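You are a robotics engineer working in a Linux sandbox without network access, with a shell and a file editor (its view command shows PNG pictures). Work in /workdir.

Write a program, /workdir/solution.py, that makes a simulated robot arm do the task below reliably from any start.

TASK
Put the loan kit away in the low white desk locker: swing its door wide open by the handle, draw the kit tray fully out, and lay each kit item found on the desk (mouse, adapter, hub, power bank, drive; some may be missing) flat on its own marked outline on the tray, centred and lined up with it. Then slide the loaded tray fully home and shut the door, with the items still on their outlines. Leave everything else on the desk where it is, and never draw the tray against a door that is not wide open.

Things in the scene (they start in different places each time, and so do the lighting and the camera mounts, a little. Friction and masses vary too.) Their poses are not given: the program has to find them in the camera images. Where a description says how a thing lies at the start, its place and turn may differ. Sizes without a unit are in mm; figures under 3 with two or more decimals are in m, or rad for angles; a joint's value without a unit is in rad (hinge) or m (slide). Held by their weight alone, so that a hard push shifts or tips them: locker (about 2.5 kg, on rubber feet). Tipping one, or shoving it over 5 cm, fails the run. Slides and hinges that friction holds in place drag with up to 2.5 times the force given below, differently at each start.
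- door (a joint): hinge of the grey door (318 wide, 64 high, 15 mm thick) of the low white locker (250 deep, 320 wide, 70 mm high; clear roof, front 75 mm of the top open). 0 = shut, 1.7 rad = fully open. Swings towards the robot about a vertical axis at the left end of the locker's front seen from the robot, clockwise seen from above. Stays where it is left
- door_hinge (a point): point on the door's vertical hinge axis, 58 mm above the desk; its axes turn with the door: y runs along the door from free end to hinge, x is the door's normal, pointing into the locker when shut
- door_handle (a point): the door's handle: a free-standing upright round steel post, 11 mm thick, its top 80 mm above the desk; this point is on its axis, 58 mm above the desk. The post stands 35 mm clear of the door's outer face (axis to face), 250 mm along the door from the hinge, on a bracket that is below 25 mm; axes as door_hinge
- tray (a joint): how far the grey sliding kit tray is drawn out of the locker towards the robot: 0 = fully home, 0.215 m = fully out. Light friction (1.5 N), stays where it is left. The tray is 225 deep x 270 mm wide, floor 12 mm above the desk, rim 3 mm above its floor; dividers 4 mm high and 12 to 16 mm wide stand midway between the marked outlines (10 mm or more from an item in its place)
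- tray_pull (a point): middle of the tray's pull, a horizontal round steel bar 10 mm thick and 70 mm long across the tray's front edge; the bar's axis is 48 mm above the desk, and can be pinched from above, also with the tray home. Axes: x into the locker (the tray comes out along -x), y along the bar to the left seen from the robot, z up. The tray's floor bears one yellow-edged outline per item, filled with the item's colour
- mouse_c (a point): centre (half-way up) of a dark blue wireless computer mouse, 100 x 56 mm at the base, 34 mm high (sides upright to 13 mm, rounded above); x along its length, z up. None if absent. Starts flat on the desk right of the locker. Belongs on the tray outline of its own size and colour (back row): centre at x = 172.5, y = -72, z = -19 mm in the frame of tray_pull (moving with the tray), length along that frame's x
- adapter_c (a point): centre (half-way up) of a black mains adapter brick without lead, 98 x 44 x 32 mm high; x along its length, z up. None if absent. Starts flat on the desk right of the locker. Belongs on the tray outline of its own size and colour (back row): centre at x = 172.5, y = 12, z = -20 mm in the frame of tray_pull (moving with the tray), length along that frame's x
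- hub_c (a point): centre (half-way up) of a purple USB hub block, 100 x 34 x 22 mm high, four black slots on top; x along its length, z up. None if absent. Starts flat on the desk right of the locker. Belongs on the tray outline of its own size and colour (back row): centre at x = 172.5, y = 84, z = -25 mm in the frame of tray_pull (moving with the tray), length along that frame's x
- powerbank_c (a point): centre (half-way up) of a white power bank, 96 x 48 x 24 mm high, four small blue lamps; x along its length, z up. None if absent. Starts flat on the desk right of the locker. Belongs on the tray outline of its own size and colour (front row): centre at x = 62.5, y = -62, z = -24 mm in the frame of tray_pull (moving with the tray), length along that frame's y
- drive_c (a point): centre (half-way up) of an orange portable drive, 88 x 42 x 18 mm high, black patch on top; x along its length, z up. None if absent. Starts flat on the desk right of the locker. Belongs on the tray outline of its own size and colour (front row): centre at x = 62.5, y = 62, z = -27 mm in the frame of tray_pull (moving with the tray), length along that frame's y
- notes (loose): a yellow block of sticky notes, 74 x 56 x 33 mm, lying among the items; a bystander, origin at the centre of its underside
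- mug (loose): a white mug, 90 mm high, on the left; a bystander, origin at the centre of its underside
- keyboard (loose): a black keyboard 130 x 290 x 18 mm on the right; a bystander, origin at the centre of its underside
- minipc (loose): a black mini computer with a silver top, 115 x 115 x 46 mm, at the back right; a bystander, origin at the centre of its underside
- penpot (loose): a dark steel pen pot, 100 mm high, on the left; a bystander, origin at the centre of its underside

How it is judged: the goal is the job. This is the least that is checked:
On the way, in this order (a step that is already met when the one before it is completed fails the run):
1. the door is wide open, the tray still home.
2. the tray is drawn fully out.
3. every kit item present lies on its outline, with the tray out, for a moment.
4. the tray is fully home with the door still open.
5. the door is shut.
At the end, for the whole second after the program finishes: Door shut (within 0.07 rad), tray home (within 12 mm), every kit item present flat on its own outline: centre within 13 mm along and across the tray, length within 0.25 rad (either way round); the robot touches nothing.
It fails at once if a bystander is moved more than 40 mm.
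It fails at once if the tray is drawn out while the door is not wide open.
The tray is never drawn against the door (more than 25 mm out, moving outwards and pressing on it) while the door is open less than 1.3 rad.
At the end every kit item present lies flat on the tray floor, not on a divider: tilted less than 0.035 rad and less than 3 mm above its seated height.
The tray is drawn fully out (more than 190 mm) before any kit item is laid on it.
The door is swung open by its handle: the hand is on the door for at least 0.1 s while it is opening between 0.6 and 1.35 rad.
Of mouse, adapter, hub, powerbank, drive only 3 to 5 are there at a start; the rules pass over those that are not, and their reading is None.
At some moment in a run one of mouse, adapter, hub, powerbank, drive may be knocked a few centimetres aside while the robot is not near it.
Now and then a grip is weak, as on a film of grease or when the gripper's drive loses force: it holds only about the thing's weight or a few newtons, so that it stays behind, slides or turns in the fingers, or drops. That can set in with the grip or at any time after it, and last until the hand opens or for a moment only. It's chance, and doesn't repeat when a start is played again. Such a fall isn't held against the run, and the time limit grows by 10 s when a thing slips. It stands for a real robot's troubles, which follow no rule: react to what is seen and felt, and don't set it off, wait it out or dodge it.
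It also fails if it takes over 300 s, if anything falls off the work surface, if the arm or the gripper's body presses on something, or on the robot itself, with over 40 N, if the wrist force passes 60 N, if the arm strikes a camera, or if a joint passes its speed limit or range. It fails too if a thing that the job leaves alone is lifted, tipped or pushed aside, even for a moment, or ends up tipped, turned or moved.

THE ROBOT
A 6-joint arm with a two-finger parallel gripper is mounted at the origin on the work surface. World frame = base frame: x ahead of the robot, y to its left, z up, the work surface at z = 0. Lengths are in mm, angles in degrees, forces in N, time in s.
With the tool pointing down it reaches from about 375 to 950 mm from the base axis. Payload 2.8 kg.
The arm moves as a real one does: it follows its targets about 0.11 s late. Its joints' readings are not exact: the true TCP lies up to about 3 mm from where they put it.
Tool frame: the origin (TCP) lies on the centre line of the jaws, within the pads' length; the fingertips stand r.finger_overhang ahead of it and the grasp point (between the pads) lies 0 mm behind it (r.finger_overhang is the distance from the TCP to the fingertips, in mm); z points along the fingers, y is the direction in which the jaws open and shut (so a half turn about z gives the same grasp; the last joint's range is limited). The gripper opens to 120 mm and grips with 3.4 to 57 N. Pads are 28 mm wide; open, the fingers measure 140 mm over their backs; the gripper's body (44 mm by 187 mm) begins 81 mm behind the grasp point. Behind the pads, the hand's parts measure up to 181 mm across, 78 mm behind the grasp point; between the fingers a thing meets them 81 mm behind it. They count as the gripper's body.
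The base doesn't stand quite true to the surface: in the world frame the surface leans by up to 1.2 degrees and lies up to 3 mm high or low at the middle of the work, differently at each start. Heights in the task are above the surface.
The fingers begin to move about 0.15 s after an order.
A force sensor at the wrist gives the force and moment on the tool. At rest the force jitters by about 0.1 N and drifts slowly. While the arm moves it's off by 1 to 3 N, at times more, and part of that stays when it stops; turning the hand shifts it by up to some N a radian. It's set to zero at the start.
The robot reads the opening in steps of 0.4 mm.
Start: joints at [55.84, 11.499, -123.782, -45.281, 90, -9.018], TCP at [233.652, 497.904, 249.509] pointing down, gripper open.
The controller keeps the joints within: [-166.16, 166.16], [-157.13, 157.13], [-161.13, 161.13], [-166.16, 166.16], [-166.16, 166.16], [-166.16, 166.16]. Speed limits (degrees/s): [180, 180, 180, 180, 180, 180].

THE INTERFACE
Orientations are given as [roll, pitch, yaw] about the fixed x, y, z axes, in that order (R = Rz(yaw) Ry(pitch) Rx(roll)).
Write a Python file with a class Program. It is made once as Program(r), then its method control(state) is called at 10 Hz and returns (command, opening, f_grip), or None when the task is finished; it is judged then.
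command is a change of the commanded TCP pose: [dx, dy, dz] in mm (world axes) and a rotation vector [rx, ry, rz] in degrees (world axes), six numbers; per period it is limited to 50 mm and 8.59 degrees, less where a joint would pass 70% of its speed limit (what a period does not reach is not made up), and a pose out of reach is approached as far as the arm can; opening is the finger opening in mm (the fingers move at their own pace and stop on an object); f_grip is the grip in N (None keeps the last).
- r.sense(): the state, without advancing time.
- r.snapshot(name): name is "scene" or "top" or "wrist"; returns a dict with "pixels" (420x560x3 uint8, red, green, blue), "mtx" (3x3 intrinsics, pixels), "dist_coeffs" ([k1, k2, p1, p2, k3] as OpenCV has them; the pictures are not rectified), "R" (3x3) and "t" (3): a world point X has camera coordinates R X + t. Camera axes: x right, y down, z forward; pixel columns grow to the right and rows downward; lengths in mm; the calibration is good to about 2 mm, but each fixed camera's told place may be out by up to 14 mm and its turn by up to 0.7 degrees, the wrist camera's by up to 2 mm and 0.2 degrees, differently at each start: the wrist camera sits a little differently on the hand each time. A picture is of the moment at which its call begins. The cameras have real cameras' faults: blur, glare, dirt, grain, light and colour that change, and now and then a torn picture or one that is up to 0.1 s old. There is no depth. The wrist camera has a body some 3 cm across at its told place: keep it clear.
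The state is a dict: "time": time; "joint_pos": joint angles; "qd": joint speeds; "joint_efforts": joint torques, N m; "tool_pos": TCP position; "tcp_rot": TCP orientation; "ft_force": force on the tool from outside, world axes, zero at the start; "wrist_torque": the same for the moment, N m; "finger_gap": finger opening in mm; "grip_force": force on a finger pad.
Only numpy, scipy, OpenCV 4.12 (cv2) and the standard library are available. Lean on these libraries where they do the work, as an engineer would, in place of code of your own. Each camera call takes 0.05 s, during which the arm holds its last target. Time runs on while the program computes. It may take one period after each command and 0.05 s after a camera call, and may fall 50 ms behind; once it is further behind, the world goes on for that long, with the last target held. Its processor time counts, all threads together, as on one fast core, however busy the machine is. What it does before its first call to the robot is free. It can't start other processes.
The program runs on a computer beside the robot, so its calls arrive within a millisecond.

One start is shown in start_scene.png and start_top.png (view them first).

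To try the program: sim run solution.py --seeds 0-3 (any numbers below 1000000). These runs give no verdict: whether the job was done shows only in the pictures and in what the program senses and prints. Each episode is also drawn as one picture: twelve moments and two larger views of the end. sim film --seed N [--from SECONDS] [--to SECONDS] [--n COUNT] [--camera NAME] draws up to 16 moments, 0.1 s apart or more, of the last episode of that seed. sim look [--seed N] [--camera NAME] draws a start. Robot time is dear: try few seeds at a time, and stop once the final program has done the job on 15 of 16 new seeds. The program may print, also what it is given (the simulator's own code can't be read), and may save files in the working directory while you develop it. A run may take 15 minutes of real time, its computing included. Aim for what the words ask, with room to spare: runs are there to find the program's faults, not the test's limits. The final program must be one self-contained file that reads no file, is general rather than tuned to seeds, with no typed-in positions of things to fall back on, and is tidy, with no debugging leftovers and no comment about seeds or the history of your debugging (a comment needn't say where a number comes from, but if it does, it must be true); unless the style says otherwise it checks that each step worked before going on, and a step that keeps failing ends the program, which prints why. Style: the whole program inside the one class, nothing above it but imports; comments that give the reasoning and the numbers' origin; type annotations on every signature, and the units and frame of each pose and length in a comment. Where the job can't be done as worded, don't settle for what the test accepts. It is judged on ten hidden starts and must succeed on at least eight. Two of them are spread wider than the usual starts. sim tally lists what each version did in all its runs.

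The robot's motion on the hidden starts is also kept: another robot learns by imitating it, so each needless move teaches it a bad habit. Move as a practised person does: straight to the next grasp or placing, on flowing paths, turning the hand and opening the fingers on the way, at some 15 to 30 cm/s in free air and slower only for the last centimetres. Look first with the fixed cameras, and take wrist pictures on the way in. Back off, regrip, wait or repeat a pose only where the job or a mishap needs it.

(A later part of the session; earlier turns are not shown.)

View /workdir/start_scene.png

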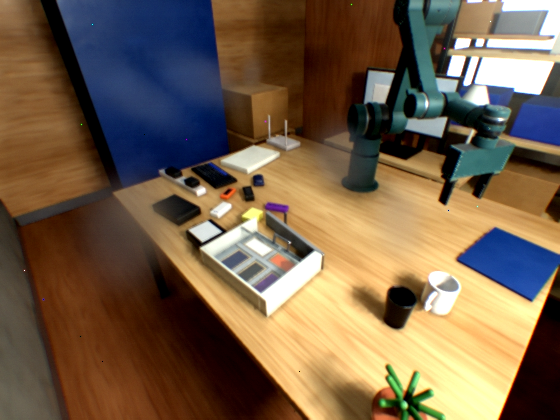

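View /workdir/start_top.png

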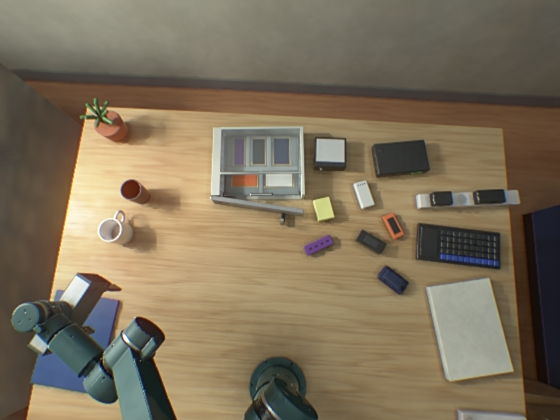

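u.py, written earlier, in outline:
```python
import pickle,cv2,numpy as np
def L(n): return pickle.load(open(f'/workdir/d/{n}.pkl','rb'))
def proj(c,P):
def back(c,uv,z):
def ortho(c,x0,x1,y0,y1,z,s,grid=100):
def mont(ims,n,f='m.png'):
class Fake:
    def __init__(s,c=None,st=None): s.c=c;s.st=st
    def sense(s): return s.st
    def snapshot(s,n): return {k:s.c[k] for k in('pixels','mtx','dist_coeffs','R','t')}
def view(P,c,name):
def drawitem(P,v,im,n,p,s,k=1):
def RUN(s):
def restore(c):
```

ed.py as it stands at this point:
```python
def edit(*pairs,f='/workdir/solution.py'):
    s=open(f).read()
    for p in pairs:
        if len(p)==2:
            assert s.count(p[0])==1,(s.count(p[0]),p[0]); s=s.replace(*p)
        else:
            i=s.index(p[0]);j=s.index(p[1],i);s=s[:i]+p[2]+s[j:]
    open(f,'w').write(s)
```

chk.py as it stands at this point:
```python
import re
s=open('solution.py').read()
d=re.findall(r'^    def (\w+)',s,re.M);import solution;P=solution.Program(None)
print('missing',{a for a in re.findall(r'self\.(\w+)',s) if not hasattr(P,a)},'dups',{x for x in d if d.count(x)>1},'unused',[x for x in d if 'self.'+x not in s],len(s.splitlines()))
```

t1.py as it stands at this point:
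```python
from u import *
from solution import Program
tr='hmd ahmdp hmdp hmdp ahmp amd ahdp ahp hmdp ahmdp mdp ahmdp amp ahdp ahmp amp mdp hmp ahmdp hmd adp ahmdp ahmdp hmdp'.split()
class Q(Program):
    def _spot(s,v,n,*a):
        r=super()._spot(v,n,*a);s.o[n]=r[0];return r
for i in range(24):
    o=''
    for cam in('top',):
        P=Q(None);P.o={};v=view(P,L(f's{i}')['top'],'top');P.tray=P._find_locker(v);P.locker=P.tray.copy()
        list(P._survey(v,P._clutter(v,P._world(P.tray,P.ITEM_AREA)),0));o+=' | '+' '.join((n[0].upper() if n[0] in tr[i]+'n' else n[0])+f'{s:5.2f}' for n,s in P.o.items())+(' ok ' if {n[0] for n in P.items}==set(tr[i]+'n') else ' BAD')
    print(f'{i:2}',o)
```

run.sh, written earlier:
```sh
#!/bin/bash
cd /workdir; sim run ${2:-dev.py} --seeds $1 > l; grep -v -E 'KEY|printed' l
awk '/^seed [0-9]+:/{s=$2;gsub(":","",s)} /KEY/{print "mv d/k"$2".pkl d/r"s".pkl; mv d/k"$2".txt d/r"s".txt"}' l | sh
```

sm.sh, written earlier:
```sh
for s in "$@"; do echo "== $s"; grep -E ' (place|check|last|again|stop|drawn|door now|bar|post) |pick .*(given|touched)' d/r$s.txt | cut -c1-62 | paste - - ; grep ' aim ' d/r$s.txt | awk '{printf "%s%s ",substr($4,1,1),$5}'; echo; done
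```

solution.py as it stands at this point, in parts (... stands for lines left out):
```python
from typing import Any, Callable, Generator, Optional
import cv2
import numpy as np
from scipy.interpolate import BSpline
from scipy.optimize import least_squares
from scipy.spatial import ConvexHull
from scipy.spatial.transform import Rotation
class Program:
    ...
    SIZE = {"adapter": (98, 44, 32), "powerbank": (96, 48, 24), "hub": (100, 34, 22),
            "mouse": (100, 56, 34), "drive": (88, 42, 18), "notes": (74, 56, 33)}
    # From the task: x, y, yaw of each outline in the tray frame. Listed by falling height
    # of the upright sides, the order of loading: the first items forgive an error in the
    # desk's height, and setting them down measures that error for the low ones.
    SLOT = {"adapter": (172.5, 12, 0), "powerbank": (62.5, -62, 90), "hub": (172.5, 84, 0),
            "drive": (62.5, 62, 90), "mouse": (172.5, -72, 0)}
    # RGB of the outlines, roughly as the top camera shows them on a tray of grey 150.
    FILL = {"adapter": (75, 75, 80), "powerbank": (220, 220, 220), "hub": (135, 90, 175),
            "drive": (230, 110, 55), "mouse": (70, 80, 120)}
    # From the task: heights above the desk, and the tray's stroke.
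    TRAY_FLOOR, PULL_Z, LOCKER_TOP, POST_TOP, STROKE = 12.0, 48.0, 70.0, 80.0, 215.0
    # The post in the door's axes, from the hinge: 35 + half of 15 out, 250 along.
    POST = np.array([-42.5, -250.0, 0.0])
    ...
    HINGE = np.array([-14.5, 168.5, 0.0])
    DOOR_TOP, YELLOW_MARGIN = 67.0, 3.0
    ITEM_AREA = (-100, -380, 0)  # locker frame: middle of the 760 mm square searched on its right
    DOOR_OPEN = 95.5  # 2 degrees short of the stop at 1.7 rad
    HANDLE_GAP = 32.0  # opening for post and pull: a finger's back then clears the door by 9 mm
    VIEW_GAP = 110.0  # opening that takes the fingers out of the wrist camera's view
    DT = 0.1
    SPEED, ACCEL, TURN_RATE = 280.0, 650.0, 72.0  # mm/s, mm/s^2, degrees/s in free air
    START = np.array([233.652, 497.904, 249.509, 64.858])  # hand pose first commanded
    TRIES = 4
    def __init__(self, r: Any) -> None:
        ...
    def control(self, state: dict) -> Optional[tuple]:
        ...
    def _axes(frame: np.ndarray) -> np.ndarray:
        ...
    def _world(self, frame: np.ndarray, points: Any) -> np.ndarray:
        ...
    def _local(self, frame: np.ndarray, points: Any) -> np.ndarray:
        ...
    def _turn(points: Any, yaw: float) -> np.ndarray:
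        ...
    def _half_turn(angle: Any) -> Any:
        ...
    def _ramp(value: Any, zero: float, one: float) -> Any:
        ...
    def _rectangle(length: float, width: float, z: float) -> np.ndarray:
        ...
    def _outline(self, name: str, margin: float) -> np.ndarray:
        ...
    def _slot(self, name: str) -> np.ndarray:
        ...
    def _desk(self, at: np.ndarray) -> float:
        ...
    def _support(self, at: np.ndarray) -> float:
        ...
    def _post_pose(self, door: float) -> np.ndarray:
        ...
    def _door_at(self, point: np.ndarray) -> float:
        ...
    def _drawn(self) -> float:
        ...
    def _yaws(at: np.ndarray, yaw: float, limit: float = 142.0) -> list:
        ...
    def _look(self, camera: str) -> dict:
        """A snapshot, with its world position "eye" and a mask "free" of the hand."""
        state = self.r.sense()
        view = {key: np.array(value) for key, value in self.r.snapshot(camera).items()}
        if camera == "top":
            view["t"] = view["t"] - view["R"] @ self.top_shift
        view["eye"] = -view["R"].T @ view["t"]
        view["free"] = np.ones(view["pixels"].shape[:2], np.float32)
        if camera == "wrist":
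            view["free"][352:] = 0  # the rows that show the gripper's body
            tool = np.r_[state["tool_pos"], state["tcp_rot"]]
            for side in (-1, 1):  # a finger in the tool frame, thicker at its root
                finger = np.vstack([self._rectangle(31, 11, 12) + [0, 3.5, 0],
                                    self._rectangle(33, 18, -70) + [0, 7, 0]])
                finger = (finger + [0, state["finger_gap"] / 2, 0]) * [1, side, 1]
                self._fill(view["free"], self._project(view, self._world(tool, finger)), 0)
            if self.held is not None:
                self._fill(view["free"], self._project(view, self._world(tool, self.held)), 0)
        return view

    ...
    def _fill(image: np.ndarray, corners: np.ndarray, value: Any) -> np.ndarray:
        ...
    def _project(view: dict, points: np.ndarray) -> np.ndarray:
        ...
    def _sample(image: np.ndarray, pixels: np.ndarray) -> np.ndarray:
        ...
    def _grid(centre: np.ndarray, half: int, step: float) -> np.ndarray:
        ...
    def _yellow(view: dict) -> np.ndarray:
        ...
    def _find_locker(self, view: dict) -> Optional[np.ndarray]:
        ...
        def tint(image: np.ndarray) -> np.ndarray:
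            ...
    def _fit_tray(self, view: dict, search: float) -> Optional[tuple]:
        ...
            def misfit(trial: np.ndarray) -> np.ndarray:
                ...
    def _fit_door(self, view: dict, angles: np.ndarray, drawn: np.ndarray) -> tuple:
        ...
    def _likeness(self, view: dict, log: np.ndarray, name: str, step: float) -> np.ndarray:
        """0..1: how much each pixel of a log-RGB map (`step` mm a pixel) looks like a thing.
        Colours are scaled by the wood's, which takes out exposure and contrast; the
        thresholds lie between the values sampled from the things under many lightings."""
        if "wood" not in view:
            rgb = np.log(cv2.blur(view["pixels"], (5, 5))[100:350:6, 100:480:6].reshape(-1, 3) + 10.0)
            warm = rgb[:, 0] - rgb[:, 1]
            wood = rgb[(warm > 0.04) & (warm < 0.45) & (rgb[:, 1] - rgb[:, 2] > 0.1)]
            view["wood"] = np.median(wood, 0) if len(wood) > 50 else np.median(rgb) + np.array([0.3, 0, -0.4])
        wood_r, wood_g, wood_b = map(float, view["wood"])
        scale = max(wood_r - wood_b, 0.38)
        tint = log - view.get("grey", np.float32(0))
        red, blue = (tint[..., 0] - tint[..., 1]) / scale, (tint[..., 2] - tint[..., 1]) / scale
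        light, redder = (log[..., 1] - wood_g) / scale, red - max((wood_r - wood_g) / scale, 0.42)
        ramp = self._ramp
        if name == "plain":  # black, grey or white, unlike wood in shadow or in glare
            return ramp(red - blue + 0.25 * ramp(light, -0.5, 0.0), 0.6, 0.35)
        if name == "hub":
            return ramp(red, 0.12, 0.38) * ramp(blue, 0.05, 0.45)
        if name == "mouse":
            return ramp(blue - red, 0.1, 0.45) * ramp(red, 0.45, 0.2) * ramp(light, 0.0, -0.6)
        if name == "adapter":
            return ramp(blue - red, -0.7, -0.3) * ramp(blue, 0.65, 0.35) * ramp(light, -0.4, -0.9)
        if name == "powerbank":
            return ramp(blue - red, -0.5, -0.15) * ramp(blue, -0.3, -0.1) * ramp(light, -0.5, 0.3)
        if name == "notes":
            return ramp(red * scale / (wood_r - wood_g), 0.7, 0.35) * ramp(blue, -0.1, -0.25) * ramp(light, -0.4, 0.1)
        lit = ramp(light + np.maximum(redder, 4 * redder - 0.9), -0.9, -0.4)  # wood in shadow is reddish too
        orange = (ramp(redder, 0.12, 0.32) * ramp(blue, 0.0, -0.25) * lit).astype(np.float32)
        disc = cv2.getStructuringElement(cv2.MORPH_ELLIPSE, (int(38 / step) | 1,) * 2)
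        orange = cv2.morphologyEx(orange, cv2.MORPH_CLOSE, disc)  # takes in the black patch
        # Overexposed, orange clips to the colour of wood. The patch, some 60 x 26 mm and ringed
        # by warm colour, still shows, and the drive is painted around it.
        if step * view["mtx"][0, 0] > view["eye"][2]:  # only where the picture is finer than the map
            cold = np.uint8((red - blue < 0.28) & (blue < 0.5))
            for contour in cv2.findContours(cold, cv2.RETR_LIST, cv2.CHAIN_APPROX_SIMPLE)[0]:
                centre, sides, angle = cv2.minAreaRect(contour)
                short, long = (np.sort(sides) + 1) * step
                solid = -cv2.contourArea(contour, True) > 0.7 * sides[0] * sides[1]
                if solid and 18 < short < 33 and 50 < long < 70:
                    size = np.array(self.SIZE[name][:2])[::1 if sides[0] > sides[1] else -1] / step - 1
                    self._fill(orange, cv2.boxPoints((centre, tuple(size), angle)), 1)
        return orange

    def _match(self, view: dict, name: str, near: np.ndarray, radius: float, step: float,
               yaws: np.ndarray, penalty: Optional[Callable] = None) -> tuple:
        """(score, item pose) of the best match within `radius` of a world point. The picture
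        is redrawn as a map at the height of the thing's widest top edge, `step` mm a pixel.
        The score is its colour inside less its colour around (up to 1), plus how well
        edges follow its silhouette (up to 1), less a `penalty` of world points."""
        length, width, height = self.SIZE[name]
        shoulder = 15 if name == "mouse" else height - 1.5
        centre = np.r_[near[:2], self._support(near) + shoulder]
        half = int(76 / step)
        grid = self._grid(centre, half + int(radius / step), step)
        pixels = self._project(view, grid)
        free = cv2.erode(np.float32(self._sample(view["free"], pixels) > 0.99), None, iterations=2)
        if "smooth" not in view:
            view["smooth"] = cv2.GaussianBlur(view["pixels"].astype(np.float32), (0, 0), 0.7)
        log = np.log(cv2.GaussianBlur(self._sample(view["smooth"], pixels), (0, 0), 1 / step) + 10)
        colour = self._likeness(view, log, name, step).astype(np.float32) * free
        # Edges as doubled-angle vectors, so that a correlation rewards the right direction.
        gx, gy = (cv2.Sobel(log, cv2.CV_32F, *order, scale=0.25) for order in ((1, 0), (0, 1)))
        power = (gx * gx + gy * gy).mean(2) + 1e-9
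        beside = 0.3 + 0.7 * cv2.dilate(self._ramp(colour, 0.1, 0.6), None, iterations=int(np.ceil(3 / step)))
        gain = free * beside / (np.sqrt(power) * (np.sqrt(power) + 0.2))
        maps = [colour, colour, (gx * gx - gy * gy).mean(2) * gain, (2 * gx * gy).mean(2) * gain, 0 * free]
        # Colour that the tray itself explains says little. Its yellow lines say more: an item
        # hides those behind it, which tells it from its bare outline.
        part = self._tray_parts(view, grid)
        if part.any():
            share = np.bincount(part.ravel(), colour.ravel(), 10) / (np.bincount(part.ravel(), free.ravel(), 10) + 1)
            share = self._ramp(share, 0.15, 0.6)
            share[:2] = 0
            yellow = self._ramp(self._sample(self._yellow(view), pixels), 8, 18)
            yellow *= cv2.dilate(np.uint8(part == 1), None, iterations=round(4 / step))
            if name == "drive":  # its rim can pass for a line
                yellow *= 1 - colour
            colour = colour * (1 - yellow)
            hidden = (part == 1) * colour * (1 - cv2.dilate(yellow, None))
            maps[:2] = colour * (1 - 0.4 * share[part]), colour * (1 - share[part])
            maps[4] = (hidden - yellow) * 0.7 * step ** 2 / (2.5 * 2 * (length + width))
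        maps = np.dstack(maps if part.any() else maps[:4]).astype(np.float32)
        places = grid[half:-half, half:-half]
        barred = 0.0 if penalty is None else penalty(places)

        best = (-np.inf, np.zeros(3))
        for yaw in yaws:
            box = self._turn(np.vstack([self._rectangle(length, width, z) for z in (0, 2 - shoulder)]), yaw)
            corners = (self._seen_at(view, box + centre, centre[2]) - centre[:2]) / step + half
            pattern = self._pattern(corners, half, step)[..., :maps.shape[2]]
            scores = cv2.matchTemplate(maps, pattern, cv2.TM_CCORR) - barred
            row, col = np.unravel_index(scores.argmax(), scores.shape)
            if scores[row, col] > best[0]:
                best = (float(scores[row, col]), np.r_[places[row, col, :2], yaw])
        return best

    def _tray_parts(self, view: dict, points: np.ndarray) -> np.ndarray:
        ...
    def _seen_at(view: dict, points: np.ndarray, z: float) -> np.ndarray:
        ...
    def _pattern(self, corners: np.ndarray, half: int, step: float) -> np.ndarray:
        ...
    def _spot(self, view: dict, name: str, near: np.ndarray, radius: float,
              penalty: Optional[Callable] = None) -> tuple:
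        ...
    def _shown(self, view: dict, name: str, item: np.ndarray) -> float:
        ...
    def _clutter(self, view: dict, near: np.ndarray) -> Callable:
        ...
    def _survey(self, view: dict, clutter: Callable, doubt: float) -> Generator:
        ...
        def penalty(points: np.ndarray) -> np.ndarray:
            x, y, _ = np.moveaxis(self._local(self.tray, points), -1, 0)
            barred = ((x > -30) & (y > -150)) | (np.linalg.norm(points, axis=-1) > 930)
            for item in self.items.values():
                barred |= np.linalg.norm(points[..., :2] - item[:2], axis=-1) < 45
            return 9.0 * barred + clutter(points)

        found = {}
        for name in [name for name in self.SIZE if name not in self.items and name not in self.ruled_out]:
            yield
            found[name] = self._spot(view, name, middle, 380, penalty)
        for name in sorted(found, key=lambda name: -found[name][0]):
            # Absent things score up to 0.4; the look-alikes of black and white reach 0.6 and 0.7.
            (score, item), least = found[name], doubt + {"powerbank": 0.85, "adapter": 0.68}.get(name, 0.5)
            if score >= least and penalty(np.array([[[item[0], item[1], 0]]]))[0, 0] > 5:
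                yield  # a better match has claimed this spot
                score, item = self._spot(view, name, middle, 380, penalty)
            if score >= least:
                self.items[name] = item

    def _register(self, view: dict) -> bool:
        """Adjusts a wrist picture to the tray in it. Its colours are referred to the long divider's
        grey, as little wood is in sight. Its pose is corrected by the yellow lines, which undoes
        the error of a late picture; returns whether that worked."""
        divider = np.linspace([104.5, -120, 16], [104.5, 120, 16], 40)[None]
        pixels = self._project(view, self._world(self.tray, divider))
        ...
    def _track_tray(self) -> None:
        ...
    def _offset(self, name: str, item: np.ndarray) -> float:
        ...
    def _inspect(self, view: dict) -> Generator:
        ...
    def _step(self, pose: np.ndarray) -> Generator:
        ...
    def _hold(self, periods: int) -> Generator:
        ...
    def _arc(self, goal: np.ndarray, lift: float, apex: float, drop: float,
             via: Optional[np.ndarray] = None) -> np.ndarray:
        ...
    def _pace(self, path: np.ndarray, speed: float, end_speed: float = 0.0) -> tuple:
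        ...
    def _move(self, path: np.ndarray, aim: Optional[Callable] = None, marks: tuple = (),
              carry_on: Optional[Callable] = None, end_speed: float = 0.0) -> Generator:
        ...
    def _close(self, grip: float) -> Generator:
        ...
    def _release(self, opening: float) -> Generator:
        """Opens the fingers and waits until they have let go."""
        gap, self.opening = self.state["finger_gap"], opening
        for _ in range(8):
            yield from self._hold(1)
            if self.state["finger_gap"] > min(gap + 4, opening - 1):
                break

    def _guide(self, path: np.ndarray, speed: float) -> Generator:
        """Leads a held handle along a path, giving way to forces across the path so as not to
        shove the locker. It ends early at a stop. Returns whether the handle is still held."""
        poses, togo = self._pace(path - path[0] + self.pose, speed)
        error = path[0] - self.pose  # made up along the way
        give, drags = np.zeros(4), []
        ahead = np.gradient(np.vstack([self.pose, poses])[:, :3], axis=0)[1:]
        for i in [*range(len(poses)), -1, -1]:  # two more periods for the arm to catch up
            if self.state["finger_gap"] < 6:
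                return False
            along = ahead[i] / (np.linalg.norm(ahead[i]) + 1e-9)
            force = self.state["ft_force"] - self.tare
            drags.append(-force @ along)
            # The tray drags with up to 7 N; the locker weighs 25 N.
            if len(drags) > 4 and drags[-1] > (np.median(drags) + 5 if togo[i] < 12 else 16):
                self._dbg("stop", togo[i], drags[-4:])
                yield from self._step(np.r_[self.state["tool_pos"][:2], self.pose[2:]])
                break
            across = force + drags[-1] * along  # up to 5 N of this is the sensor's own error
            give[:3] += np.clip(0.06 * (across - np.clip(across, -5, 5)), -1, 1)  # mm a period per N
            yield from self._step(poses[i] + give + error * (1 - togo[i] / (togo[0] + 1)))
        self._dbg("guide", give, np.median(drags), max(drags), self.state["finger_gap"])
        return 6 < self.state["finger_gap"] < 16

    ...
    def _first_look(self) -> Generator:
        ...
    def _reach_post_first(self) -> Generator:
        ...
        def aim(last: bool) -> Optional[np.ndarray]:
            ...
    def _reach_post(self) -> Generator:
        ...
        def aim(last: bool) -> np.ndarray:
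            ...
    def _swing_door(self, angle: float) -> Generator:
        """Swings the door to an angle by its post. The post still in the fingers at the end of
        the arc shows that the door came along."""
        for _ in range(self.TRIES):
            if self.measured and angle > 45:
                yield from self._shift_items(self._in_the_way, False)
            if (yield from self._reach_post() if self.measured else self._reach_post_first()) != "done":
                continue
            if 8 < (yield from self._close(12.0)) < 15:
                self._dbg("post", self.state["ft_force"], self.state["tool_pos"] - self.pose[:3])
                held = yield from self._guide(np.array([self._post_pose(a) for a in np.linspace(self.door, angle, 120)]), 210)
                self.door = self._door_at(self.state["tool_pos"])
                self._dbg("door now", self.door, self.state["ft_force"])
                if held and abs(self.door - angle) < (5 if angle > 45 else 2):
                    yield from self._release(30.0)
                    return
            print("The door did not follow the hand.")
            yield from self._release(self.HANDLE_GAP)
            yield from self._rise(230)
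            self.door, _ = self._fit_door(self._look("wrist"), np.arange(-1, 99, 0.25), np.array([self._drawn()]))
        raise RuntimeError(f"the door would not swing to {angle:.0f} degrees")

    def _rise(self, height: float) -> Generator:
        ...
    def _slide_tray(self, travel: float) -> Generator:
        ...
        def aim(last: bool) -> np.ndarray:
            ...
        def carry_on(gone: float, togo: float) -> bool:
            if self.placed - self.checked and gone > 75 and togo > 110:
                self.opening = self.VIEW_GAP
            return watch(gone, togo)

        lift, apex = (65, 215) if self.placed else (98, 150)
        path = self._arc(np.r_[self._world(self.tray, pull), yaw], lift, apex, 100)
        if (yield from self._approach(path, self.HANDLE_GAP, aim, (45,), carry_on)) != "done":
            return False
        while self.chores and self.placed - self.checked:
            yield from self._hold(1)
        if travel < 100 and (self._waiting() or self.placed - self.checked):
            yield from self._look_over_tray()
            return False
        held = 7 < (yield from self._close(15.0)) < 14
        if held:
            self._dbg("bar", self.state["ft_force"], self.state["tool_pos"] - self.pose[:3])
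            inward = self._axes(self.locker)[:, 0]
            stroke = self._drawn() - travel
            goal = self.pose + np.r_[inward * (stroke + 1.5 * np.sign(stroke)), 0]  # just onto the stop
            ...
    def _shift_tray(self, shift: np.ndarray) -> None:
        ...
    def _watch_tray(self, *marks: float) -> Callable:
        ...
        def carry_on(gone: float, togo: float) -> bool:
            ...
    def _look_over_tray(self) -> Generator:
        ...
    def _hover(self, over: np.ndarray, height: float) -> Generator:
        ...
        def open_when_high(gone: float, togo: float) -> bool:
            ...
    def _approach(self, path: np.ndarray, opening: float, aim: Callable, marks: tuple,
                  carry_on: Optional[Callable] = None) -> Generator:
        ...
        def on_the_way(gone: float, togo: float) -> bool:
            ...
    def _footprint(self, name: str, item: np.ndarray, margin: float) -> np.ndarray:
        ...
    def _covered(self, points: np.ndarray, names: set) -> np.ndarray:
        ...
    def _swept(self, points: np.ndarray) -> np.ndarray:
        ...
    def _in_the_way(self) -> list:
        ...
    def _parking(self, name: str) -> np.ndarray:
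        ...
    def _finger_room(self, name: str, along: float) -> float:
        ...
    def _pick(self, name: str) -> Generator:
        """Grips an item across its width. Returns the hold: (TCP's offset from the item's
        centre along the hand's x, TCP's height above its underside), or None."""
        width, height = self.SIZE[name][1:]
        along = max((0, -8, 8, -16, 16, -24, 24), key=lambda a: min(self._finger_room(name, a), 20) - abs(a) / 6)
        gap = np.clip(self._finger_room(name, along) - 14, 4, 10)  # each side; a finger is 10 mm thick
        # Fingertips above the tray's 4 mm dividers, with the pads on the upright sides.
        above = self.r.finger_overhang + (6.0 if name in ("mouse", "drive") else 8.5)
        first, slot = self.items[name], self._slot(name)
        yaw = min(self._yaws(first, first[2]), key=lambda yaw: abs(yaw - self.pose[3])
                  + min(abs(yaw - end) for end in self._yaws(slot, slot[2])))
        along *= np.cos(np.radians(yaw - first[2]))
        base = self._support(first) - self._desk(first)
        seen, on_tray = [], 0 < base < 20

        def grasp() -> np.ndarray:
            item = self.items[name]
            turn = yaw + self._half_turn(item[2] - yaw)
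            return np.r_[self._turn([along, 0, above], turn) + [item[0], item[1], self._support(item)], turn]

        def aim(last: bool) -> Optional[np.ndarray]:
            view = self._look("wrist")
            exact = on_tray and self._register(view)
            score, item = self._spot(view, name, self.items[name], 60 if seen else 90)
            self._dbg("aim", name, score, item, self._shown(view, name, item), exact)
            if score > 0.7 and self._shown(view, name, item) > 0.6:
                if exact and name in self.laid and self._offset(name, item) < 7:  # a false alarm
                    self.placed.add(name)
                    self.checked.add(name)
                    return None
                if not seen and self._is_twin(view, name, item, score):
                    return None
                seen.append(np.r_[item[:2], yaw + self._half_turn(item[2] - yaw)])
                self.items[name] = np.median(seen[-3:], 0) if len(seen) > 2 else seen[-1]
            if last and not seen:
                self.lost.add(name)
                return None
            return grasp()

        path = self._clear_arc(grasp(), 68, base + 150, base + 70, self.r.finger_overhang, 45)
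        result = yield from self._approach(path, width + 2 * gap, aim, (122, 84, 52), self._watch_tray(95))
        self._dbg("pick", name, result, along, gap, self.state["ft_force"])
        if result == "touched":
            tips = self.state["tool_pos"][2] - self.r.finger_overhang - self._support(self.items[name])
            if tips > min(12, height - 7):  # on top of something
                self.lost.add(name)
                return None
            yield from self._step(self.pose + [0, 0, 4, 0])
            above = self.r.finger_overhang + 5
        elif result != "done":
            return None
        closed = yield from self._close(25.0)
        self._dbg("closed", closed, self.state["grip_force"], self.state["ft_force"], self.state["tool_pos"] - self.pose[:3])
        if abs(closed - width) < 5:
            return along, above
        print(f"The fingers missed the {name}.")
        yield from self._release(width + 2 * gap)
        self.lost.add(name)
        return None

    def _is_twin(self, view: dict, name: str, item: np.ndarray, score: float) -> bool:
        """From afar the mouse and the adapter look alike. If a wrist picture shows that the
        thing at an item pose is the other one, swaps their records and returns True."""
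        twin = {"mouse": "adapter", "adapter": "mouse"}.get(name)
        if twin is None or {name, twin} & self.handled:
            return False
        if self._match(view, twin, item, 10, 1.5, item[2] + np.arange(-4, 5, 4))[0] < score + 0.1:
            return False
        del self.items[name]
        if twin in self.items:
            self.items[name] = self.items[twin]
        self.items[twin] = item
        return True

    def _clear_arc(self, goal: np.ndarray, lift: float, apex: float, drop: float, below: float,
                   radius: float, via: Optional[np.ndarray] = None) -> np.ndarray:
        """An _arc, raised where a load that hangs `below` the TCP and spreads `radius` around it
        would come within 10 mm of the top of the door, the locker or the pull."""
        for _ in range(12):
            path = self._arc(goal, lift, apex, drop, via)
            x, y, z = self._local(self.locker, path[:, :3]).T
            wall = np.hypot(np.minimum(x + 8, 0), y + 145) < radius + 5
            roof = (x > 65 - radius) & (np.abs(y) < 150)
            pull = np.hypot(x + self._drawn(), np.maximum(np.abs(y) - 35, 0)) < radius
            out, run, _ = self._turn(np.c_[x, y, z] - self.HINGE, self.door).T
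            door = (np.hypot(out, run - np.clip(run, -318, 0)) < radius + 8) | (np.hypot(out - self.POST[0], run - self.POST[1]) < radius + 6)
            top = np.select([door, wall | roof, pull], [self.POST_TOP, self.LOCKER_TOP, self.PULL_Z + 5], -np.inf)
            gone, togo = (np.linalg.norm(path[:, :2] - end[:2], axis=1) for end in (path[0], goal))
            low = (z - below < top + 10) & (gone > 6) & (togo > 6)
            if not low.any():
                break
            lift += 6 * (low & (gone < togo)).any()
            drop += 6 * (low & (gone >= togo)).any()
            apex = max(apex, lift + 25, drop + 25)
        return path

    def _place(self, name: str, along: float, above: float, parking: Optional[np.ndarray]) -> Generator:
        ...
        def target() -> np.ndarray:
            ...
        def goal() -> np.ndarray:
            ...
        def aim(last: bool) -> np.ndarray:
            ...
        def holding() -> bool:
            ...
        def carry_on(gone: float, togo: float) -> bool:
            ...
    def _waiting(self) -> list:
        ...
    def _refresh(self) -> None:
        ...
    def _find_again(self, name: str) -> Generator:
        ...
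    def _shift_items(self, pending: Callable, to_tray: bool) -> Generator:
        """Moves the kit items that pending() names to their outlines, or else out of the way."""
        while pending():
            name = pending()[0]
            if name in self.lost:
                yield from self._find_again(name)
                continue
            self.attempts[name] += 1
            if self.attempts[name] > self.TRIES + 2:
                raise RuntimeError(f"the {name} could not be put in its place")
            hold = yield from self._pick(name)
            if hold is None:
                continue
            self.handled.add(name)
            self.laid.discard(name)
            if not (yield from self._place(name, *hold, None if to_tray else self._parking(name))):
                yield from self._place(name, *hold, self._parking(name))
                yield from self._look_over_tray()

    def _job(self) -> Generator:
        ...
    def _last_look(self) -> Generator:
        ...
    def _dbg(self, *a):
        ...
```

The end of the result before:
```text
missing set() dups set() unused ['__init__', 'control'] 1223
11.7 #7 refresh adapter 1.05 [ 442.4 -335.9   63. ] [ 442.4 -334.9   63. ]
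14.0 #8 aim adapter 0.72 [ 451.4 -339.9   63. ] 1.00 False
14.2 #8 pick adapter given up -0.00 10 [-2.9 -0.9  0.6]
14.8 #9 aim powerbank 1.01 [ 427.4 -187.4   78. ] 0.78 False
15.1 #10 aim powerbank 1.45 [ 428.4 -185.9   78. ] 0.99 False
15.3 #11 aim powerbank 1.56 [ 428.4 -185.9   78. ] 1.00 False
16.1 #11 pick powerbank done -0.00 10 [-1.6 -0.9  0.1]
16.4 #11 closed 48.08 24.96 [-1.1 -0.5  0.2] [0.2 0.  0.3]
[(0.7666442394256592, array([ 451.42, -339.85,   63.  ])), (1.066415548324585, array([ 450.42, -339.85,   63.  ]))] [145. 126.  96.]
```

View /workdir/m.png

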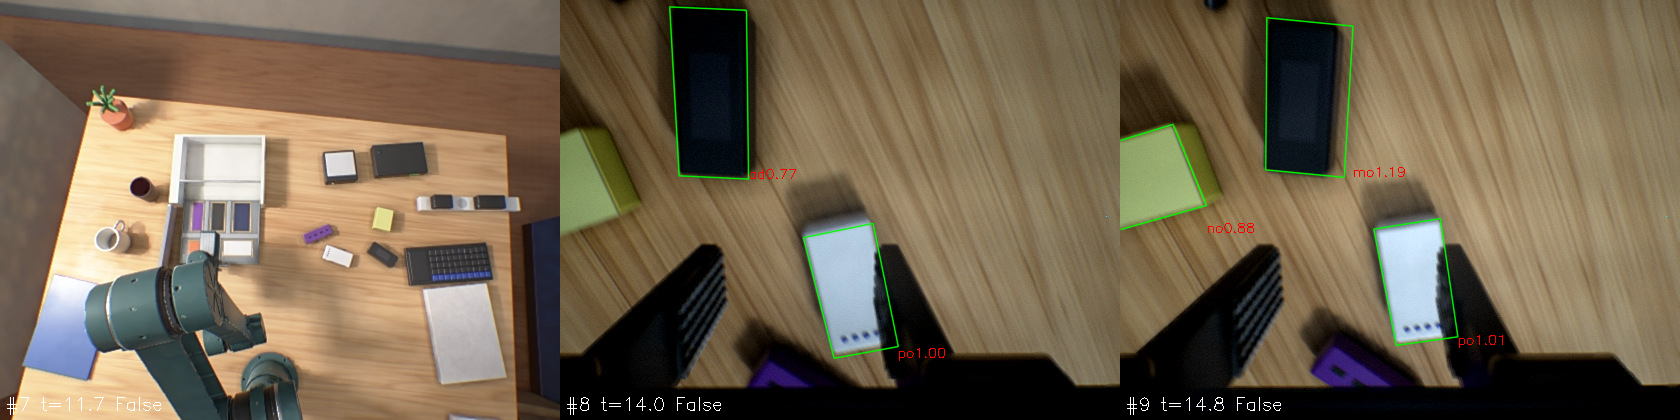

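```bash
cd /workdir; python3 -c "
from u import *
from solution import Program
for cam in('wrist','top'):
  o=[]
  for i in range(24):
    d=L(f's{i}');P=Program(None);v=view(P,dict(d[cam],st=d['st']),cam);P._likeness(v,np.ones((3,3,3)),'hub',1);w=v['wood'];o.append((round(np.exp(w[1])-10),i,round(w[0]-w[1],2),round(w[2]-w[1],2)))
  print(cam,' | '.join('%d s%d %.2f %.2f'%x for x in sorted(o)))
for s in (0,1,3,4,5,6,7,20):
  V=RUN(s)['V'];P,v=restore(V[3]);P._likeness(v,np.ones((3,3,3)),'hub',1);w=v['wood'].copy();P._register(v);g=v['grey'];print(s,np.exp(w[1])-10,w-w[1],np.exp(g[1])-10,g-g[1])
"
```

```text
wrist 75 s21 0.35 -0.55 | 84 s18 0.24 -0.50 | 86 s19 0.28 -0.49 | 88 s5 0.27 -0.51 | 89 s17 0.38 -0.70 | 91 s20 0.25 -0.47 | 99 s22 0.23 -0.40 | 100 s12 0.27 -0.44 | 101 s1 0.22 -0.42 | 107 s13 0.27 -0.49 | 109 s2 0.28 -0.45 | 109 s3 0.28 -0.45 | 109 s9 0.30 -0.35 | 109 s16 0.25 -0.42 | 110 s7 0.20 -0.30 | 112 s4 0.29 -0.46 | 112 s8 0.30 -0.41 | 114 s10 0.29 -0.48 | 123 s6 0.29 -0.39 | 123 s11 0.29 -0.46 | 126 s15 0.15 -0.27 | 129 s14 0.24 -0.37 | 174 s23 0.22 -0.43 | 210 s0 0.19 -0.32
top 124 s8 0.23 -0.23 | 137 s2 0.22 -0.28 | 137 s19 0.22 -0.23 | 138 s13 0.18 -0.24 | 141 s4 0.21 -0.25 | 141 s23 0.18 -0.28 | 147 s6 0.22 -0.22 | 148 s21 0.23 -0.23 | 149 s15 0.17 -0.24 | 151 s0 0.21 -0.21 | 151 s3 0.21 -0.23 | 151 s7 0.22 -0.27 | 154 s20 0.12 -0.18 | 155 s22 0.18 -0.22 | 157 s17 0.18 -0.22 | 158 s16 0.20 -0.26 | 159 s12 0.22 -0.22 | 160 s14 0.17 -0.22 | 162 s10 0.22 -0.23 | 181 s5 0.11 -0.14 | 182 s1 0.15 -0.20 | 205 s11 0.15 -0.23 | 215 s9 0.13 -0.23 | 219 s18 0.10 -0.23
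0 216.00000000000009 [ 0.16  0.   -0.31] 220.99998 [ 0.02  0.   -0.02]
1 95.99999999999997 [ 0.27  0.   -0.47] 137.00003 [-0.03  0.    0.01]
3 108.00000000000004 [ 0.27  0.   -0.41] 98.40002 [-0.02  0.    0.02]
4 118.99999999999997 [ 0.27  0.   -0.44] 98.599976 [ 0.04  0.   -0.02]
5 101.99999999999996 [ 0.27  0.   -0.46] 99.39998 [-0.02  0.   -0.01]
6 116.99999999999999 [ 0.29  0.   -0.39] 121.59999 [-0.04  0.    0.  ]
7 117.99999999999996 [ 0.18  0.   -0.3 ] 102.80001 [-0.16  0.    0.18]
20 91.99999999999996 [ 0.27  0.   -0.48] 107.00002 [-0.08  0.    0.03]
```

```bash
cd /workdir; python3 - <<'E'
from ed import edit
edit(('''            view["wood"] = np.median(wood, 0) if len(wood) > 50 else np.median(rgb) + np.array([0.3, 0, -0.4])
''','''            wood = np.median(wood, 0) if len(wood) > 50 else np.median(rgb) + np.array([0.3, 0, -0.4])
            # Wood less warm than this camera usually shows it, at this exposure, betrays a blue cast.
            usual = np.interp(np.exp(wood[1]), [150, 225], [0.7, 0.48] if view["camera"] == "wrist" else [0.43, 0.35])
            view["grey"] = np.float32([-0.43, 0, 0.57]) * float(np.clip(usual - wood[0] + wood[2], 0, 0.35))
            view["wood"] = wood - view["grey"]
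'''),
('''        view["eye"] = -view["R"].T @ view["t"]
''','''        view["camera"], view["eye"] = camera, -view["R"].T @ view["t"]
'''),
('if step * view["mtx"][0, 0] > view["eye"][2]:  # only where the picture is finer than the map','if view["camera"] == "wrist":'),
('''                if not seen and self._is_twin(view, name, item, score):
                    return None
''',''),
('''            self._dbg("aim"''','''            if twin and score < 0.9:
                score, item = max((score, item), self._spot(view, twin, self.items[name], 40), key=lambda match: match[0])
            self._dbg("aim"'''),
('''        seen, on_tray = [], 0 < base < 20
''','''        seen, on_tray = [], 0 < base < 20
        # In some light the mouse and the adapter look alike; the fingers tell them by width.
        twin = None if name in self.handled else {"mouse": "adapter", "adapter": "mouse"}.get(name)
'''),
('''            return along, above
''','''            return name, along, above
        if twin and twin not in self.handled and abs(closed - self.SIZE[twin][1]) < 2:
            self.items[name], self.items[twin] = self.items.get(twin), self.items[name]
            if self.items[name] is None:
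                del self.items[name]
            return twin, along, above
'''),
('''Returns the hold: (TCP's offset from the item's
        centre along''','''Returns the hold: (its name, TCP's offset from its
        centre along'''),
('    def _is_twin','    def _clear_arc',''),
('''            self.handled.add(name)
''','''            name = hold[0]
            self.handled.add(name)
'''),
('self._place(name, *hold, None','self._place(*hold, None'),('self._place(name, *hold, self','self._place(*hold, self'),
)
E
python3 chk.py; python3 t1.py;./run.sh 7; sh sm.sh 7; grep forces d/r7.txt
```

```text
missing set() dups set() unused ['__init__', 'control'] 1221
 0  | a 0.61 p 0.61 H 1.19 M 0.91 D 1.01 N 1.34 ok 
 1  | A 1.13 P 1.15 H 1.23 M 0.91 D 0.95 N 1.23 ok 
 2  | a 0.74 P 1.06 H 1.21 M 0.24 D 1.01 N 1.31 BAD
 3  | a 0.63 P 1.30 H 1.25 M 0.78 D 1.08 N 1.45 ok 
 4  | A 1.03 P 1.23 H 1.24 M 0.84 d 0.12 N 1.35 ok 
 5  | A 1.06 p 0.97 h 0.20 M 0.89 D 0.96 N 1.28 BAD
 6  | A 1.14 P 1.23 H 1.26 m 0.18 D 0.86 N 1.25 ok 
 7  | A 1.05 P 1.25 H 1.23 m 0.09 d 0.12 N 1.32 ok 
 8  | a 0.66 P 1.30 H 1.20 M 0.86 D 1.02 N 1.31 ok 
 9  | A 0.91 P 1.18 H 1.19 M 0.83 D 0.64 N 1.20 ok 
10  | a 0.42 P 1.33 h 0.26 M 0.89 D 1.00 N 1.34 ok 
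11  | A 1.08 P 1.07 H 1.19 M 0.40 D 0.67 N 0.72 BAD
12  | A 1.08 P 1.32 h 0.11 M 0.73 d 0.12 N 1.42 ok 
13  | A 1.10 P 1.22 H 1.16 m 0.14 D 0.94 N 1.37 ok 
14  | A 1.08 P 1.21 H 1.21 M 0.90 d 0.11 N 1.25 ok 
15  | A 1.09 P 1.24 h 0.10 M 0.89 d 0.12 N 1.41 ok 
16  | a 0.65 P 1.28 h 0.16 M 0.79 D 0.94 N 1.33 ok 
17  | a 0.53 P 1.35 H 1.25 M 0.88 d 0.12 N 1.32 ok 
18  | A 1.02 P 1.18 H 1.23 M 0.86 D 0.82 N 1.31 ok 
19  | a 0.52 p 0.65 H 1.19 M 0.87 D 0.96 N 1.33 ok 
20  | A 1.19 P 1.17 h 0.08 m 0.20 D 0.88 N 1.35 ok 
21  | A 1.03 P 1.35 H 1.19 M 0.92 D 1.02 N 1.26 ok 
22  | A 0.62 P 1.11 H 0.98 M 0.92 D 0.94 N 1.34 BAD
23  | a 0.85 P 1.22 H 1.24 M 0.22 D 0.93 N 1.36 BAD
seed 7: ran (47.43 s, 0.73 s of it while the program computed)
  peaks (forces smoothed over 0.04 s; joint_speed as a share of its limit): {'wrist_N': 18.43, 'joint_speed': 0.53}
    Put away: adapter, hub, powerbank.
seed 7 drawn, picture: /workdir/pics/film_40_7.png
1 run
== 7
3.6 #5 post [-0.6  0.1  0.3] [ 0.7 -0.2  0.6]	6.4 #5 door now 95.00 [ 6.3 -1.7 -3. ]
9.4 #6 bar [-3.1 -1.1  2.6] [-0.   0.1  0.2]	11.4 #6 drawn 214.99 [ 2.5 -0.7  2.5]
19.4 #11 place adapter done -1.09 [-1.1 -0.7  2.4] [0.3 0.1 1.	20.4 #13 check 9.50 adapter 1.26 [ 0.6  5.  -0.3]
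25.9 #18 place powerbank done 0.30 [-1.   0.1  2.3] [0.7 0.1 1	26.9 #20 check 9.50 powerbank 0.89 [ 1.5 -0.2 -0.3]
27.0 #20 check 9.50 adapter 1.11 [-0.3  6.6 -0.3]	32.4 #25 place hub done 0.53 [-0.5 -0.5 -0. ] [ 0. -0.  1.] 33
33.5 #27 check 9.50 hub 1.38 [ 0.3  2.5 -0.3]	33.6 #27 check 9.50 adapter 1.11 [ 0.9 -1.1 -0.3]
33.8 #28 check 9.50 powerbank 0.93 [0.6 5.5 2.7]	35.8 #29 bar [-1.7 -0.4  1.3] [-0.1  0.1  0.4]
37.8 #29 drawn 0.80 [-10.9  -7.8   0.7]	40.9 #31 post [ 0.9 -0.3 -1.7] [0.9 0.5 0.5]
43.8 #31 door now 0.46 [ -2.6  -0.9 -12.5]	45.8 #32 last adapter 0.99 0.99 2.89
45.8 #32 last hub 1.20 1.16 9.88	45.8 #32 last powerbank 0.99 0.99 1.84
a1.38 a1.54 a1.65 p1.18 p1.43 p1.54 h1.29 h1.60 h1.59 
19.4 #11 forces -1.48 (-1.78 -0.67 -1.30 -1.49 -1.47 -1.26 2.44)
25.9 #18 forces -1.36 (-0.80 -1.73 -1.68 2.29)
32.4 #25 forces -0.58 (-1.68 -1.91 -0.02)
```

```bash
cd /workdir; python3 - <<'E'
from ed import edit
edit(('''            # Wood less warm''','        wood_r, wood_g','''            # In the wrist camera, wood less warm than is usual at that exposure betrays a blue cast.
            cast = np.clip(np.interp(np.exp(wood[1]), [150, 225], [0.7, 0.48]) - wood[0] + wood[2], 0, 0.35)
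            view["grey"] = np.float32([-0.43, 0, 0.57]) * float(cast * (view["camera"] == "wrist"))
            view["wood"] = wood - view["grey"]
'''),
('''        beside = 0.3''','        maps = [','''        gain = free / (np.sqrt(power) * (np.sqrt(power) + 0.2))
        if view["camera"] == "wrist":  # sharp enough to ask that an edge border on the colour
            gain *= 0.3 + 0.7 * cv2.dilate(self._ramp(colour, 0.1, 0.6), None, iterations=int(np.ceil(3 / step)))
'''),
('''            if score >= least:
                self.items[name] = item
''','''            if score >= least:
                self.items[name] = item
        for name, twin in self.TWIN.items():  # a second thing like the one is the other
            if name in self.items and twin not in self.items and twin not in self.ruled_out:
                yield
                score, item = self._spot(view, name, middle, 380, penalty)
                if score >= 0.7 + doubt:
                    self.items[twin] = item
'''),
('''        # In some light the mouse and the adapter look alike; the fingers tell them by width.
''',''),('{"mouse": "adapter", "adapter": "mouse"}.get(name)','self.TWIN.get(name)'),
('''    # RGB of the outlines''','''    # In some light these two look alike; the fingers tell them apart by their width.
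    TWIN = {"mouse": "adapter", "adapter": "mouse"}
    # RGB of the outlines'''),
('''            across = force + drags''','            yield from self._step(poses[i] + give','''            across = force + drags[-1] * along
            give[:3] += np.clip(0.08 * (across - np.clip(across, -slack, slack)), -1, 1)  # mm a period per N
'''),
('path: np.ndarray, speed: float) -> Generator:','path: np.ndarray, speed: float, noise: float) -> Generator:'),
('''giving way to forces across the path so as not to
        shove the locker. It ends early at a stop. Returns whether the handle is still held.''','''giving way to forces across it beyond the sensor's
        `noise`, so as not to shove the locker. Ends early at a stop. Returns whether it still holds.'''),
('give, drags = np.zeros(4), []','give, drags, slack = np.zeros(4), [], np.array([noise, noise, 2.0])'),
('''                held = yield from self._guide(np.array([self._post_pose(a) for a in np.linspace(self.door, angle, 120)]), 210)
''','''                arc = np.array([self._post_pose(door) for door in np.linspace(self.door, angle, 120)])
                held = yield from self._guide(arc, 210, 5.0)  # turning the hand offsets the sensor
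'''),('80), 170)','80), 170, 2.5)'),('self._close(12.0)) < 15:','self._close(8.0)) < 15:  # light, so that the post can slide in the pads'),('1.5 * np.sign(stroke)','np.sign(stroke)'),
)
E
python3 chk.py; python3 t1.py | grep -E 'BAD|^11';./run.sh 4-6; ./run.sh 0; sh sm.sh 4 5 6 0
```

```text
missing set() dups set() unused ['__init__', 'control'] 1230
11  | A 1.19 P 1.09 H 1.19 M 0.52 D 0.70 N 0.72 ok 
seed 4: ran (60.91 s, 0.71 s of it while the program computed)
  peaks (forces smoothed over 0.04 s; joint_speed as a share of its limit): {'wrist_N': 13.19, 'joint_speed': 0.47}
    The adapter is off its outline.
    Put away: adapter, hub, mouse, powerbank.
seed 5: ran (46.83 s, 0.72 s of it while the program computed)
  peaks (forces smoothed over 0.04 s; joint_speed as a share of its limit): {'wrist_N': 12.4, 'joint_speed': 0.6}
    Put away: adapter, drive, mouse.
seed 6: ran (58.61 s, 1.01 s of it while the program computed)
  peaks (forces smoothed over 0.04 s; joint_speed as a share of its limit): {'wrist_N': 12.57, 'joint_speed': 0.49}
    The adapter is off its outline.
    Put away: adapter, drive, hub, powerbank.
seed 4 drawn, picture: /workdir/pics/film_43_4.png
seed 5 drawn, picture: /workdir/pics/film_43_5.png
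seed 6 drawn, picture: /workdir/pics/film_43_6.png
3 run
seed 0: ran (46.98 s, 0.72 s of it while the program computed)
  peaks (forces smoothed over 0.04 s; joint_speed as a share of its limit): {'wrist_N': 13.11, 'joint_speed': 0.54}
    Put away: drive, hub, mouse.
seed 0 drawn, picture: /workdir/pics/film_44_0.png
1 run
== 4
6.8 #6 place powerbank done 4.62 [-4.   4.1 13.2] [0.3 0.1 2.1	9.5 #8 post [0.8 0.  0.8] [ 0.1 -0.2  0.3]
12.2 #8 door now 95.64 [ 6.4 -0.5  2.3]	15.2 #9 bar [0.7 1.  1.6] [0.2 0.1 0.3]
17.2 #9 drawn 212.11 [3.8 5.4 1.9]	22.1 #14 place powerbank done 3.37 [0.2 1.7 3.7] [ 0.6 -0.7  1
23.2 #16 check 9.50 powerbank 1.33 [-0.2 -2.5  0.9]	29.0 #21 place adapter done -1.59 [-1.6  1.5  4.1] [ 0.9 -0.1 
30.0 #23 check 9.50 adapter 1.28 [1.9 3.8 0.9]	36.9 #28 place hub done -3.44 [ 0.4  1.  -0.3] [0.1 0.  1.1] 3
37.9 #30 check 9.50 hub 1.38 [0.1 1.5 0.9]	38.0 #30 check 9.50 adapter 0.35 [ 0.1  1.5 -2.1]
43.2 #35 place mouse done 0.71 [-2.2  0.7  2.5] [ 0.  -0.2  1.	44.2 #37 check 9.50 mouse 1.21 [1.6 0.9 0.9]
44.8 #39 check 9.50 powerbank 0.71 [-4.8  2.9  0.9]	45.1 #40 check 9.50 adapter 1.32 [ 2.1 11.9  0.9]
45.3 #41 check 9.50 hub 0.92 [0.  0.  0.9]	45.4 #41 check 9.50 hub 1.00 [-0.  -0.5  0.9]
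45.5 #41 check 9.50 adapter 1.28 [ 3.5 10.7 -2.1]	46.6 #42 pick adapter given up 0.00 8 [-0.1  1.7  0.5]
49.2 #43 bar [-0.8  1.9  2.4] [0.5 0.5 0.4]	51.2 #43 drawn -0.05 [-1.  -4.5 -3.1]
54.3 #45 post [ 3.1  1.3 -1. ] [2.1 0.6 1. ]	57.2 #45 door now 0.46 [-0.7 -1.3 -8.5]
59.2 #46 last adapter 0.82 0.85 3.10	59.2 #46 last hub 0.93 0.90 2.24
59.2 #46 last mouse 0.31 0.32 2.58	59.2 #46 last powerbank 1.04 1.06 2.10
p1.64 p1.64 p1.66 p1.61 p1.63 p1.64 a1.49 a1.07 a1.38 h1.49 h1.32 h1.29 m0.72 m0.99 m1.44 a1.41 
== 5
4.2 #5 post [-0.4 -0.7  0.6] [ 0.2 -0.3  0.3]	7.0 #5 door now 95.14 [ 7.6 -1.4 -2.3]
10.1 #6 bar [ 1.1 -0.9  0.1] [0.2 0.  0.4]	12.1 #6 drawn 214.34 [3.1 4.  3. ]
18.3 #11 place adapter done -2.00 [-0.8 -0.1  1.6] [0.4 0.2 1.	19.3 #13 check 9.50 adapter 1.30 [-6.1  4.2 -0.6]
25.5 #18 place drive done -0.04 [ 0.3 -0.8  0.7] [ 0.4 -0.2  1	26.5 #20 check 9.50 drive 1.44 [ 2.2 -2.8 -0.6]
31.8 #25 place mouse done 0.12 [-0.1 -0.9  0.9] [ 0.5 -0.1  1.	32.9 #27 check 9.50 mouse 0.96 [-0.1 -1.  -0.6]
33.5 #29 check 9.50 adapter 1.41 [-4.1 -1.  -0.6]	33.7 #30 check 9.50 drive 1.33 [-0.5  0.1  2.4]
35.2 #31 bar [-0.3 -1.2  1.4] [-0.1 -0.1  0.4]	37.2 #31 drawn 0.57 [-1.6 -5.8 -4.6]
40.4 #33 post [ 2.2 -0.  -1.2] [1.6 0.6 0.9]	43.2 #33 door now 1.00 [-1.3 -5.9 -1.7]
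45.1 #34 last adapter 0.76 0.74 3.99	45.1 #34 last drive 1.13 1.14 2.48
45.1 #34 last mouse 0.14 0.15 5.52	
a1.33 a1.46 a1.40 d1.36 d1.12 d1.24 m1.22 m1.08 m1.21 
== 6
4.1 #5 post [-0.9  0.   0.3] [-0.1 -0.4  0.2]	6.7 #5 door now 95.14 [ 7.4 -2.  -1.3]
9.7 #6 bar [-0.6 -1.7  1. ] [0.2 0.2 0.4]	11.7 #6 drawn 213.34 [2.8 2.7 2.2]
17.8 #11 place adapter done 0.16 [-0.3 -0.7  1.6] [0.6 0.1 1.7	18.9 #13 check 9.50 adapter 0.92 [ 0.9  3.4 -1.2]
24.5 #18 place powerbank done -1.14 [-0.8 -1.5  0.3] [ 0.3 -0.	25.6 #20 check 9.50 powerbank 1.33 [-0.3 -2.5 -1.2]
31.4 #25 place hub done -0.51 [-0.8 -0.7  3.7] [0.9 0.2 2. ] 3	32.5 #27 check 9.50 hub 1.20 [ 0.2  1.5 -1.2]
32.6 #27 check 9.50 adapter 0.58 [ 7.9 10.6  1.8]	38.0 #32 place drive done -0.74 [-1.1 -1.5  2.5] [0.8 0.1 1.8]
39.0 #34 check 9.50 drive 1.21 [ 1.  -0.1  1.8]	39.3 #35 check 9.50 hub 1.22 [-1.5  0.2  1.8]
39.4 #35 check 9.50 adapter 0.96 [1.1 8.4 1.8]	39.6 #36 check 9.50 powerbank 0.91 [-1.7 -1.3  1.8]
43.5 #41 place adapter done 0.32 [-1.7 -0.6  2.5] [-3.1 -0.2 -	44.5 #43 check 9.50 adapter 0.77 [-2.   4.3 -1.2]
44.8 #44 check 9.50 hub 1.24 [ 1.4 -0.7 -1.2]	45.1 #45 check 9.50 drive 1.38 [0.  0.  1.8]
45.4 #46 check 9.50 powerbank 0.97 [-1.7 -1.3 -1.2]	45.5 #46 check 9.50 powerbank 0.82 [-1.5  0.2 -1.2]
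46.8 #47 bar [-1.2 -1.7  1.3] [ 0.2 -0.3  0.5]	48.8 #47 drawn 0.24 [-3.6 -7.2 -2.8]
51.9 #49 post [ 1.1 -0.8 -0.2] [0.8 0.2 0.6]	54.8 #49 door now 1.16 [-1.7 -7.5 -2.2]
56.8 #50 last adapter 0.87 0.85 6.26	56.8 #50 last drive 0.86 0.88 1.49
56.8 #50 last hub 1.16 1.17 1.83	56.8 #50 last powerbank 1.10 1.09 3.74
a1.52 a1.48 a1.41 p1.43 p1.34 p1.43 h1.40 h1.51 h1.51 d1.36 d1.36 d1.33 a1.19 a1.14 a1.05 
== 0
3.8 #5 post [-1.3 -0.1  0.4] [ 0.8 -0.2  0.6]	6.5 #5 door now 94.80 [ 7.6 -2.5 -3.1]
9.5 #6 bar [ 0.4 -2.4 -0.3] [0.2 0.1 0.4]	11.5 #6 drawn 214.25 [ 3.9 -5.1  2.1]
18.9 #11 place hub done -0.28 [ 0.6 -1.   1.7] [0.2 0.1 1.2] 3	20.0 #13 check 9.50 hub 1.08 [ 0.2  2.5 -1.8]
24.8 #18 place drive done 0.38 [-0.2 -2.6  3.5] [0.8 0.2 1.9] 	25.9 #20 check 9.50 drive 1.03 [ 0.8 -2.6 -4.8]
31.8 #25 place mouse done 0.62 [-0.  -0.1  4.7] [ 1.1 -0.1  2.	32.8 #27 check 9.50 mouse 0.90 [1.6 0.9 1.2]
33.7 #30 check 9.50 drive 1.11 [ 1.  -0.1  1.2]	33.9 #31 check 9.50 hub 0.90 [-0.  -0.5  1.2]
34.0 #31 check 9.50 hub 0.95 [-1.5 -0.4  1.2]	35.3 #32 bar [-0.2 -2.4  0.6] [0.1 0.1 0.5]
37.3 #32 drawn 3.12 [-3.3 -7.2 -2.5]	40.4 #34 post [ 1.6 -1.3  0. ] [0.8 0.1 0.4]
43.3 #34 door now 0.35 [-7.4 -0.4 -4.6]	45.3 #35 last drive 0.08 -0.26 58.60
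45.3 #35 last hub 1.03 1.06 1.95	45.3 #35 last mouse 0.14 0.14 2.35
h1.46 h1.44 h1.20 d1.05 d1.06 d1.34 m1.07 m1.02 m1.23
```

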